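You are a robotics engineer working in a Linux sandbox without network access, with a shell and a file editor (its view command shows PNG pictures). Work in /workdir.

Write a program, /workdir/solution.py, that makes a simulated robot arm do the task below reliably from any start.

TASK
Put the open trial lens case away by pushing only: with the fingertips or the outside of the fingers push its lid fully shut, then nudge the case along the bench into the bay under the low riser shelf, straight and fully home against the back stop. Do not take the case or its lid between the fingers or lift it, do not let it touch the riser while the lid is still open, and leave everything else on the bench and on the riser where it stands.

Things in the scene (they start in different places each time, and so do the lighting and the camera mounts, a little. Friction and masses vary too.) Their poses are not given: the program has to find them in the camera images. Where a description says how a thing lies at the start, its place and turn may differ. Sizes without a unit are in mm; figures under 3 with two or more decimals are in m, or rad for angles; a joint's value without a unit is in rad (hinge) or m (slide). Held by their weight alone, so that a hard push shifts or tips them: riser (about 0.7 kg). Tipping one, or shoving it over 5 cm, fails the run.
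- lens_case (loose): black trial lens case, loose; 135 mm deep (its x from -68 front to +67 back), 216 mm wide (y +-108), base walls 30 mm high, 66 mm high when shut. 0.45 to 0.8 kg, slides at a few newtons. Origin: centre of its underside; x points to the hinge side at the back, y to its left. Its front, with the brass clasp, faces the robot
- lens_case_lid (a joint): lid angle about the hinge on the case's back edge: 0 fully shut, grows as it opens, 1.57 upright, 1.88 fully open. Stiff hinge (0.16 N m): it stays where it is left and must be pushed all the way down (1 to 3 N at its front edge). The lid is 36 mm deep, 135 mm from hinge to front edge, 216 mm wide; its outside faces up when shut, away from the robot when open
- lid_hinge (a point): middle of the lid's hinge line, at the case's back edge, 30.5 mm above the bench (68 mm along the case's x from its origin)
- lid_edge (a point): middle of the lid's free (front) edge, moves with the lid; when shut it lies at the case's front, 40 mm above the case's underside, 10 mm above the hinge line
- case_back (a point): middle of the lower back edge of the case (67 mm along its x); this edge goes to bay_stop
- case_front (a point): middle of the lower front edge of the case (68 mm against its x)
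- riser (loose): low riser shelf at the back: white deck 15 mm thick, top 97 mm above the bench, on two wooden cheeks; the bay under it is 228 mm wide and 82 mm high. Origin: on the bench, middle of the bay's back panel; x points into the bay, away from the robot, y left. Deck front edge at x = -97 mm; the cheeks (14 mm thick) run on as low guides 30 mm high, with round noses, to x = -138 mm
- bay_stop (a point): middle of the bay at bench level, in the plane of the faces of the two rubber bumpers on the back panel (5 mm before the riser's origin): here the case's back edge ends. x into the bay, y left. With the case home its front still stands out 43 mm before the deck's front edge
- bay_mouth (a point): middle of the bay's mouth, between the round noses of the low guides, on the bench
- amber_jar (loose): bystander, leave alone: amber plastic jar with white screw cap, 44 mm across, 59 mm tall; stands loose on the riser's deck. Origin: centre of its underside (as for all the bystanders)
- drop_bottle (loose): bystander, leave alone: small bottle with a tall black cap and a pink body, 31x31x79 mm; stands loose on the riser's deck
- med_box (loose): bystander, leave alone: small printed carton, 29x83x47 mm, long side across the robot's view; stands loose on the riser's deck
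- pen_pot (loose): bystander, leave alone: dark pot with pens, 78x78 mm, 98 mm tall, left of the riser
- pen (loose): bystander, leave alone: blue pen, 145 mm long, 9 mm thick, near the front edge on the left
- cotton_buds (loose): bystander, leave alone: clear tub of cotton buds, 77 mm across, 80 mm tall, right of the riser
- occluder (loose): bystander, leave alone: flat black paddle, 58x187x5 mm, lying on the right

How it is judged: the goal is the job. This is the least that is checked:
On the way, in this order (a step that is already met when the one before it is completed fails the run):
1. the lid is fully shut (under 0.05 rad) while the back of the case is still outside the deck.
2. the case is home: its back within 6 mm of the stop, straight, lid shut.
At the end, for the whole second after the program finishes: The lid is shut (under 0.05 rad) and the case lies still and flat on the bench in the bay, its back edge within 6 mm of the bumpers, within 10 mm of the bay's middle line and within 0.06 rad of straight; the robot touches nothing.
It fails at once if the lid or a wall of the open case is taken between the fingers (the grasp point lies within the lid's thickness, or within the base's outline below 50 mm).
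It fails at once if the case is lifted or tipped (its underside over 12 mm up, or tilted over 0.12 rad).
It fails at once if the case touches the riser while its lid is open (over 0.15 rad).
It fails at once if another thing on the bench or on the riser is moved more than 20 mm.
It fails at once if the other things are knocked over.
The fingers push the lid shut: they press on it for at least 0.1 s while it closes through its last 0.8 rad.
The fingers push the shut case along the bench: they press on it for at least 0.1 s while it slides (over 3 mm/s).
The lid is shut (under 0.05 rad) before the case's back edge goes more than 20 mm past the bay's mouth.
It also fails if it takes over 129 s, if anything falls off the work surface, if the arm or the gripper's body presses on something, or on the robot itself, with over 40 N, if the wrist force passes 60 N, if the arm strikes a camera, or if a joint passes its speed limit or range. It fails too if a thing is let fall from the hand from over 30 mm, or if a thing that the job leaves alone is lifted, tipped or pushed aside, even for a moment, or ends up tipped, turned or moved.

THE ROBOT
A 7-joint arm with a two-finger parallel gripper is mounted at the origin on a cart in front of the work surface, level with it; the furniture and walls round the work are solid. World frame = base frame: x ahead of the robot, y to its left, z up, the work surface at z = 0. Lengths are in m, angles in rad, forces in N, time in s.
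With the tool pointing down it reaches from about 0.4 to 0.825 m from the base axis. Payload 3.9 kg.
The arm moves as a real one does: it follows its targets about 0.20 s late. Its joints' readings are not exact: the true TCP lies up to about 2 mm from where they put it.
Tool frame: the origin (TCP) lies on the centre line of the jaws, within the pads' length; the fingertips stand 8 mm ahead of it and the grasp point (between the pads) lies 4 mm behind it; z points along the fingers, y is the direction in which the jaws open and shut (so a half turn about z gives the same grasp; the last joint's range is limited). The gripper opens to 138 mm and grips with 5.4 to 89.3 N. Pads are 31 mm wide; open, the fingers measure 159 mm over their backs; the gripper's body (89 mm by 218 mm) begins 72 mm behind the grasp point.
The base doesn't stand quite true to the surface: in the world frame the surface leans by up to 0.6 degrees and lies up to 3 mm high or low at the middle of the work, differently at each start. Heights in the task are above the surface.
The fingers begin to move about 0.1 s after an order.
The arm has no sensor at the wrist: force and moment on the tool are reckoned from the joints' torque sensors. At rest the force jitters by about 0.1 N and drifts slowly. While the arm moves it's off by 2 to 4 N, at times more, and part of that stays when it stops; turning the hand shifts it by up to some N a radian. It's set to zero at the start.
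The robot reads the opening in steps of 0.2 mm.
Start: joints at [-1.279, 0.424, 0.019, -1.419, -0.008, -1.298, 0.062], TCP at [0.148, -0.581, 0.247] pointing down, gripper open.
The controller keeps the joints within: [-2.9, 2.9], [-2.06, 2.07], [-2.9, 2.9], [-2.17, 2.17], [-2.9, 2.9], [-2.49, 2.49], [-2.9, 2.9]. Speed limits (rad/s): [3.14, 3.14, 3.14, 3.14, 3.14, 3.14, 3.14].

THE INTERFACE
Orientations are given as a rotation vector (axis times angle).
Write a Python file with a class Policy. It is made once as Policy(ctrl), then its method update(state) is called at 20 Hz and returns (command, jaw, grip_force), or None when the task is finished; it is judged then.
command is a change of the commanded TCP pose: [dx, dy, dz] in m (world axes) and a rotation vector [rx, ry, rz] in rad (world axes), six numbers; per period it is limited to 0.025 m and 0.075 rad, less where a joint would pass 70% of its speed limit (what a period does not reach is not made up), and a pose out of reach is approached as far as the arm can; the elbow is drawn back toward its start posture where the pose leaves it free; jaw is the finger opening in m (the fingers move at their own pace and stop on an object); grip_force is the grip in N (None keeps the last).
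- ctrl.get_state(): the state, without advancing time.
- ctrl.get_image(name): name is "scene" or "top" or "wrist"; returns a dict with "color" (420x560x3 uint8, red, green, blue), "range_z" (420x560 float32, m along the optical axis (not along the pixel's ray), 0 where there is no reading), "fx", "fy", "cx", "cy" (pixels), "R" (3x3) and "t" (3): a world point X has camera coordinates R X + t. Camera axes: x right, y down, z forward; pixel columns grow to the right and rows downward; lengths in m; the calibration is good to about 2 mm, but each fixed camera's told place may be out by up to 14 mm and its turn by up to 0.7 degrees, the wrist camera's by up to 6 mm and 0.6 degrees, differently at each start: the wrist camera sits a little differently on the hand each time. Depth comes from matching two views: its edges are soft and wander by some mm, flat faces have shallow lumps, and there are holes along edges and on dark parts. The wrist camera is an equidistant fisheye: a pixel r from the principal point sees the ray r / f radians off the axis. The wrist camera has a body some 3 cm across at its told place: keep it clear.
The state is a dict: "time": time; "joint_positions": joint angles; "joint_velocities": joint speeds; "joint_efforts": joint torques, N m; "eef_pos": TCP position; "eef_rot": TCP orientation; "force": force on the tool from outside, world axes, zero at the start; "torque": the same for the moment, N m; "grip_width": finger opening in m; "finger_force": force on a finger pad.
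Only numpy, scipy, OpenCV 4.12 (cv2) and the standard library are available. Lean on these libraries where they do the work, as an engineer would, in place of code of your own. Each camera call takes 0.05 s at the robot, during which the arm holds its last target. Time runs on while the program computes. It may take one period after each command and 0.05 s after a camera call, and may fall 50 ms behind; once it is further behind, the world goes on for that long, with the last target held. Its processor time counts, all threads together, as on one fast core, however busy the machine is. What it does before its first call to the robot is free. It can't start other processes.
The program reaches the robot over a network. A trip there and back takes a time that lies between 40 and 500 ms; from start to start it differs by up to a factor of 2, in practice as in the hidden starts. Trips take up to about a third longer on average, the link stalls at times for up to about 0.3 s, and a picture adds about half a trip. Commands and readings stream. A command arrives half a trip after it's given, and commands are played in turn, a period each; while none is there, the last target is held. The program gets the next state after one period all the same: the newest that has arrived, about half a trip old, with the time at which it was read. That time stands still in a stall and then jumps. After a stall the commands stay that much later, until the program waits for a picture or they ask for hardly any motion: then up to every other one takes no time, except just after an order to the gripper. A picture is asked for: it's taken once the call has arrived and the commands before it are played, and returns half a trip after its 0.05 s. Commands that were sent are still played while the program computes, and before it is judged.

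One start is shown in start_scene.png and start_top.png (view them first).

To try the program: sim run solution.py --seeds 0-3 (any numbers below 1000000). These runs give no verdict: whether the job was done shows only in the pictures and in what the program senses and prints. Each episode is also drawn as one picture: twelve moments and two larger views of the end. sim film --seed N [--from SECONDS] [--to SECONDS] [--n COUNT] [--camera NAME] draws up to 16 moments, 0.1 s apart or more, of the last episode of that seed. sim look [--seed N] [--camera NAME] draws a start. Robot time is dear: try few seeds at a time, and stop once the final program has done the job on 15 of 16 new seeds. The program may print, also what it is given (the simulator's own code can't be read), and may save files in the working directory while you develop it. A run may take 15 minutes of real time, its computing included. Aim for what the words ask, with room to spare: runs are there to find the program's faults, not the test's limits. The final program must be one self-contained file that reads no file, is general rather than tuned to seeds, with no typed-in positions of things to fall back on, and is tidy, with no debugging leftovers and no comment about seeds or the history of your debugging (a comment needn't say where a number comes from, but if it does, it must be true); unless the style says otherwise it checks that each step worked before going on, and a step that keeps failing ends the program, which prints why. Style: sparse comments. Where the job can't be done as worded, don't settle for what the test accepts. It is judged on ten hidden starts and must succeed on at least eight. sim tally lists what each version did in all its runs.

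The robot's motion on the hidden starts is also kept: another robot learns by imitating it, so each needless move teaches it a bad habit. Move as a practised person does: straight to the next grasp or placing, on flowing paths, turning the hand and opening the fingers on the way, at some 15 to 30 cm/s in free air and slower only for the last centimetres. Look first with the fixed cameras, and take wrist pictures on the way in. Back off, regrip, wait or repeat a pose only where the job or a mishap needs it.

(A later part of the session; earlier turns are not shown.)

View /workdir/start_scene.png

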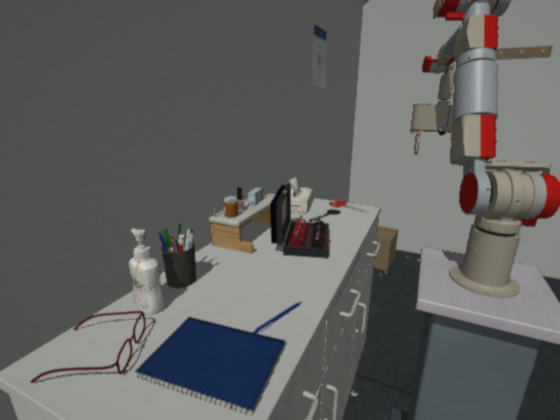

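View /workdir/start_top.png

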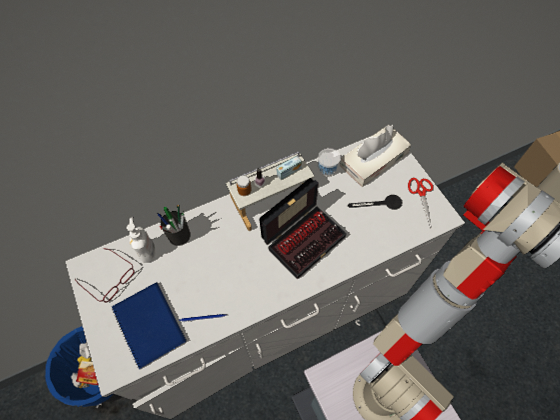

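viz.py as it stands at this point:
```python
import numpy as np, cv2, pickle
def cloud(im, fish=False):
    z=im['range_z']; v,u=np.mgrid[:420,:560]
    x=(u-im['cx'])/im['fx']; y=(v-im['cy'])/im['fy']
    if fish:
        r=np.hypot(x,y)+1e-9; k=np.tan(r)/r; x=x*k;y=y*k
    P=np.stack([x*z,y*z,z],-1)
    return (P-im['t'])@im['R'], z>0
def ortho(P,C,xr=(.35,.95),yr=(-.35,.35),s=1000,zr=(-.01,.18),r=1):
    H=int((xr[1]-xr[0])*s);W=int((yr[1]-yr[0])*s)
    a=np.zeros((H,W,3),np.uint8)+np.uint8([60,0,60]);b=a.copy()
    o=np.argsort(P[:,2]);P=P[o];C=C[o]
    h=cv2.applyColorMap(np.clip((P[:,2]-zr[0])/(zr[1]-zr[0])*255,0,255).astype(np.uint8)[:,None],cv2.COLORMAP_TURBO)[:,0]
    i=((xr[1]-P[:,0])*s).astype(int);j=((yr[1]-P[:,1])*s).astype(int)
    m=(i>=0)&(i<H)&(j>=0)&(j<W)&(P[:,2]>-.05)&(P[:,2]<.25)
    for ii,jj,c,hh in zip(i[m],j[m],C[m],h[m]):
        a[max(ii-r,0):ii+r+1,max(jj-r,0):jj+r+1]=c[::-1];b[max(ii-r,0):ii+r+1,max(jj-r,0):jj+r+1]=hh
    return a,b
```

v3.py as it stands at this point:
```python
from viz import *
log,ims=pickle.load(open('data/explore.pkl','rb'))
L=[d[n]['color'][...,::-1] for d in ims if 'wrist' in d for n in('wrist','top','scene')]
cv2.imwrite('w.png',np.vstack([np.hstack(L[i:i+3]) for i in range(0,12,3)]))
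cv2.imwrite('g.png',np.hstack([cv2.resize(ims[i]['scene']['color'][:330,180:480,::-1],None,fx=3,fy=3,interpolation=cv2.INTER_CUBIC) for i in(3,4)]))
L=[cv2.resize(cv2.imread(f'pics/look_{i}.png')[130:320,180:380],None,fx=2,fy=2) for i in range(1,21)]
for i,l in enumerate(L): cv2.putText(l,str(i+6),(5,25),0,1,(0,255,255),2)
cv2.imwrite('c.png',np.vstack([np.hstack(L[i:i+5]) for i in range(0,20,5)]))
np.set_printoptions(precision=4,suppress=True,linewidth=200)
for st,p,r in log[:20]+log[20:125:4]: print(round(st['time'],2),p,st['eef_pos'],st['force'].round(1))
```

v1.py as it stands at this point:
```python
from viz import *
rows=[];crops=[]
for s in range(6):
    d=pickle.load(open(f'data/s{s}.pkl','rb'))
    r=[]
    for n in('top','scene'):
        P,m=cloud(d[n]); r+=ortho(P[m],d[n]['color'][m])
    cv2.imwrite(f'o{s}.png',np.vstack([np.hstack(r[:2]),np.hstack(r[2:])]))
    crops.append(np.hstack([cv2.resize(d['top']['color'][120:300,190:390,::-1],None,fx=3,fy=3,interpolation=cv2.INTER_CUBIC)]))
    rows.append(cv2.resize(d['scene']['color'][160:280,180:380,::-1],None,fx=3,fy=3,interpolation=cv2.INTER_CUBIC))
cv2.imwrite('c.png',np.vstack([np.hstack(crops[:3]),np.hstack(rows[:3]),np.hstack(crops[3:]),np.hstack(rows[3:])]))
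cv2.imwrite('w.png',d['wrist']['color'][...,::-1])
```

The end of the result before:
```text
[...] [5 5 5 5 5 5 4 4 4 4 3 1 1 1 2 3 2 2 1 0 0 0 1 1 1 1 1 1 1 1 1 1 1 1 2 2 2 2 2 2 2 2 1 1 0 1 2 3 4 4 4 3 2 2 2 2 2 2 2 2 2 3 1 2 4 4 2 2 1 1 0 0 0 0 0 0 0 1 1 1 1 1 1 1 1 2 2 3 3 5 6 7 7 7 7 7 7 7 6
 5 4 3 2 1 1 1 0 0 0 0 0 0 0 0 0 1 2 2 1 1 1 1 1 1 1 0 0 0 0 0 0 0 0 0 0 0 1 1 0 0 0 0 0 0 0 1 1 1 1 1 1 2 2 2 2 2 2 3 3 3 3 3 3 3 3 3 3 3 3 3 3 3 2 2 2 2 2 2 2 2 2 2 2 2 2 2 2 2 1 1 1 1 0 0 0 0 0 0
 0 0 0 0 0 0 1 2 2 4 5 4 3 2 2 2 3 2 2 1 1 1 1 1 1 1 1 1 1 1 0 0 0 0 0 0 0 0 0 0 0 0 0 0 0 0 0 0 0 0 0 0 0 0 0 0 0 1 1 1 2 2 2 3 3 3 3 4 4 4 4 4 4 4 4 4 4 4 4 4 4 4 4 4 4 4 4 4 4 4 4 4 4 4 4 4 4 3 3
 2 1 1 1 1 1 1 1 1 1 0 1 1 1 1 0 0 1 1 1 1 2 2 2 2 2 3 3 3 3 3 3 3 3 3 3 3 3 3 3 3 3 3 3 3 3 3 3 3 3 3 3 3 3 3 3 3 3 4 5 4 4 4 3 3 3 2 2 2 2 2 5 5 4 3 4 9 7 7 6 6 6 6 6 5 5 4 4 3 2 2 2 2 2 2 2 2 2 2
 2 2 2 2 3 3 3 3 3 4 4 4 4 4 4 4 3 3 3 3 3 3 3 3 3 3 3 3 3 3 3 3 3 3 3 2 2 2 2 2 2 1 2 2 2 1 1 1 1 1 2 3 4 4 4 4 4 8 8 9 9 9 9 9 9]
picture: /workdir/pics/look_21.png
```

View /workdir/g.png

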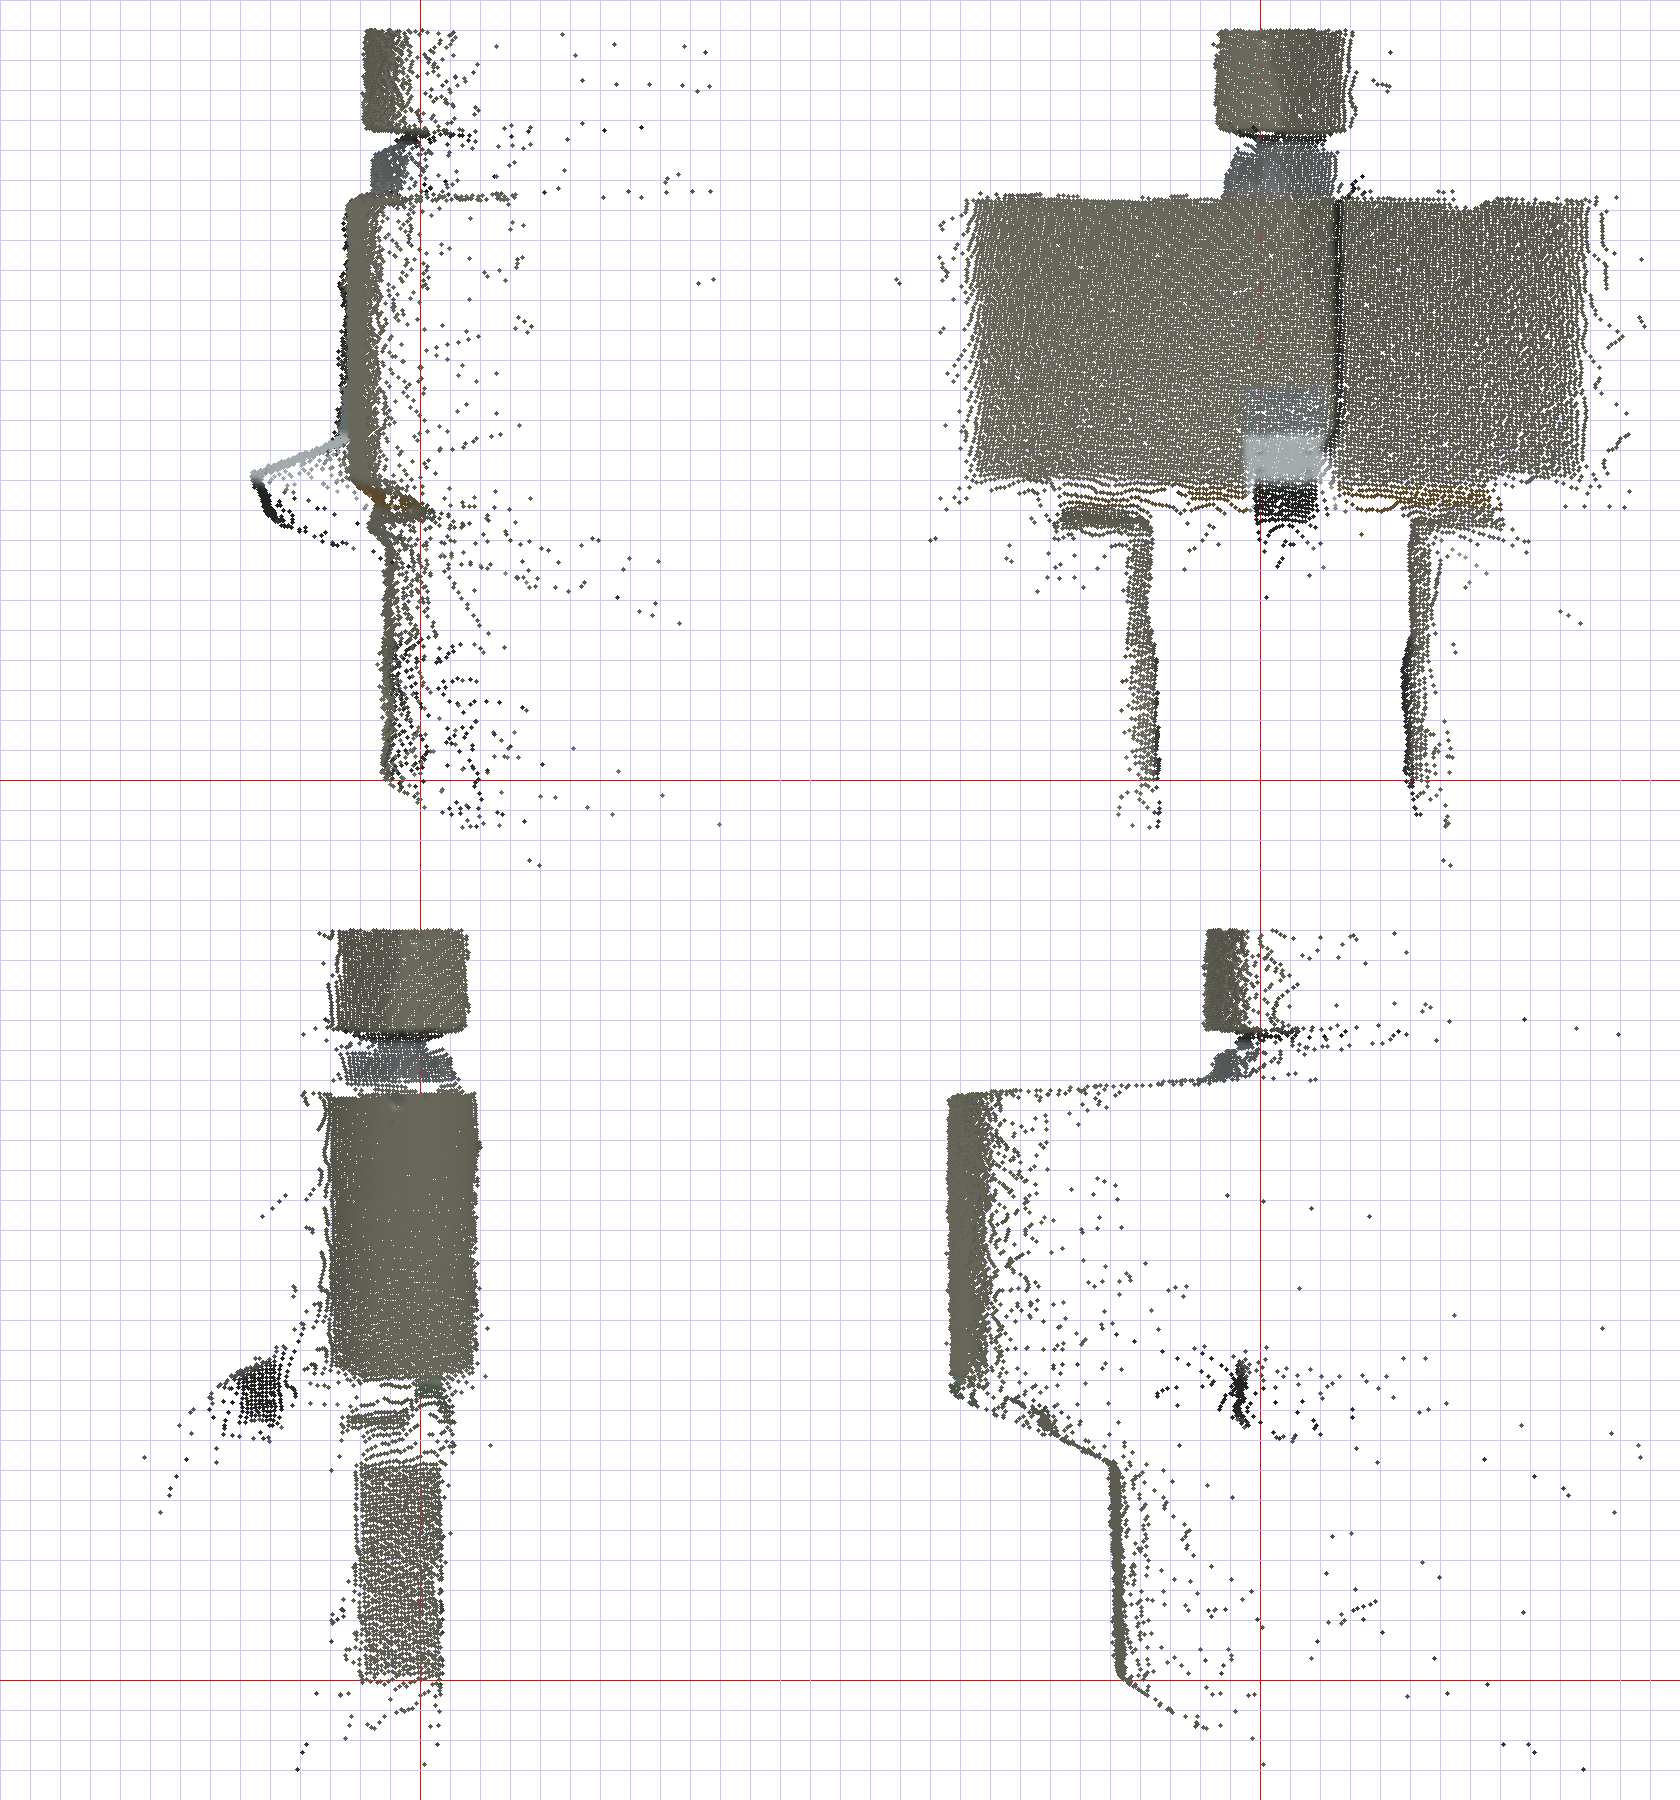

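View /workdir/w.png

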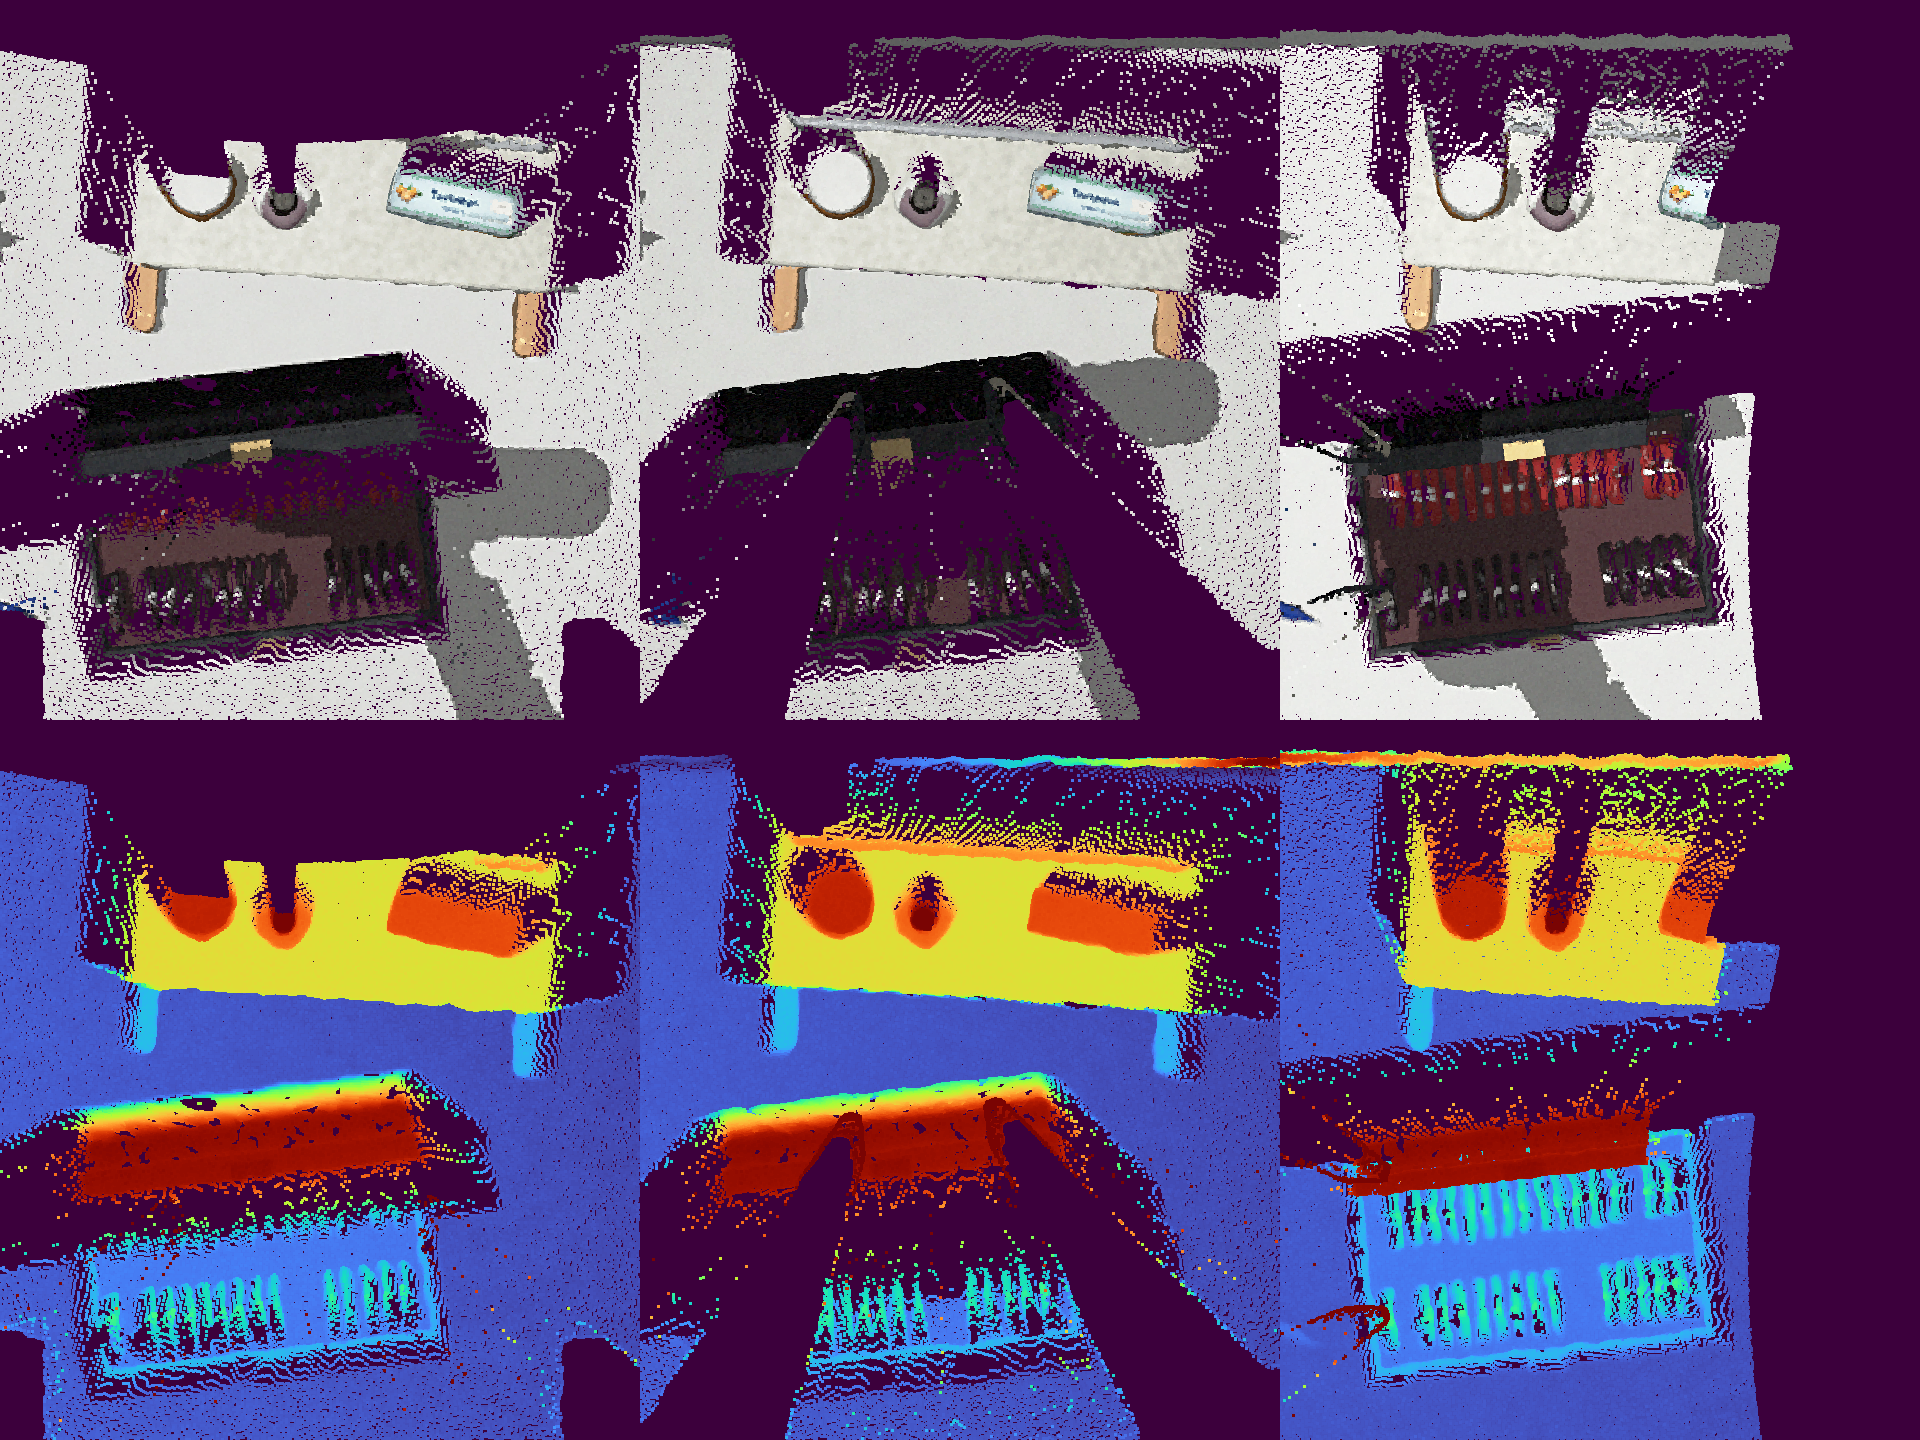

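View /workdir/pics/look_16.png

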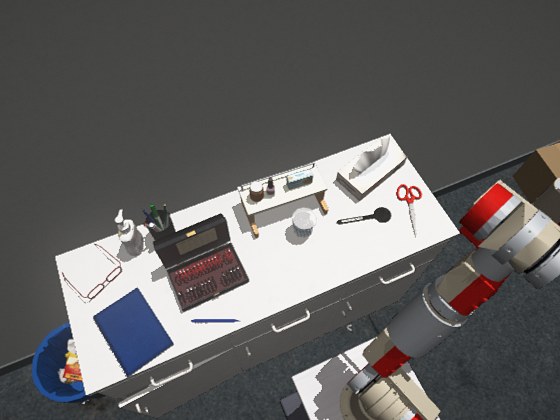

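```bash
cd /workdir; mkdir -p looks; for i in $(seq 1 20); do cp pics/look_$i.png looks/$((i+5)).png; done; for s in $(seq 26 73); do f=$(sim look --seed $s --camera top | awk '{print $2}'); cp $f looks/$s.png; done
cat > v4.py <<'E'
from viz import *
from scipy.spatial.transform import Rotation as Ro
for k,a in enumerate((26,50)):
    L=[cv2.resize(cv2.imread(f'looks/{i}.png')[130:340,120:430],None,fx=1.6,fy=1.6) for i in range(a,a+24)]
    for i,l in enumerate(L): cv2.putText(l,str(i+a),(5,25),0,1,(0,255,255),2)
    cv2.imwrite(f'c{k}.png',np.vstack([np.hstack(L[i:i+4]) for i in range(0,24,4)]))
log,ims=pickle.load(open('data/explore.pkl','rb'))
W=[pickle.load(open(f'data/s{s}.pkl','rb'))['wrist'] for s in range(6)]+[ims[0]['wrist'],ims[6]['wrist']]
L=[cv2.resize(np.clip(w['color'][210:330,100:460,::-1]*2.,0,255).astype(np.uint8),None,fx=2.7,fy=2.7,interpolation=cv2.INTER_CUBIC) for w in W]
cv2.imwrite('w.png',np.vstack([np.hstack(L[i:i+2]) for i in range(0,8,2)]))
im=np.full((1000,1300,3),255,np.uint8)
for g in range(0,1300,50): cv2.line(im,(0,g),(1300,g),(255,200,200));cv2.line(im,(g,0),(g,1000),(255,200,200))
for i,c in ((0,(255,0,0)),(1,(0,150,0)),(2,(0,0,255))):
    P,m=cloud(ims[i]['wrist'],True);P=P[m]
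    b=P[(abs(P[:,2])<.015)&(abs(P[:,1]-.1)<.3)];d=P[(abs(P[:,2]-.1)<.012)&(abs(P[:,1]-.08)<.1)&(P[:,0]>.63)]
    print(np.linalg.lstsq(np.c_[b[:,:2]-[.65,.08],np.ones(len(b))],b[:,2],rcond=None)[0],np.median(d[:,2]))
    T=Ro.from_euler('z',-.115).apply(P-[.475,.135,0]);T=T[abs(T[:,1])<.03]
    for t in T: cv2.circle(im,(int(500+t[0]*5000),int(950-t[2]*5000)),1,c,-1)
cv2.imwrite('g.png',im)
E
python3 v4.py
```

View /workdir/c0.png

View /workdir/c1.png

View /workdir/w.png

View /workdir/g.png

```text
[-0.00420697  0.01304416  0.00662793] 0.1027989003350068
[-0.00625065  0.01197745  0.00621976] 0.10248317420261904
[0.00766913 0.00653232 0.0085024 ] 0.1047615149609872
```

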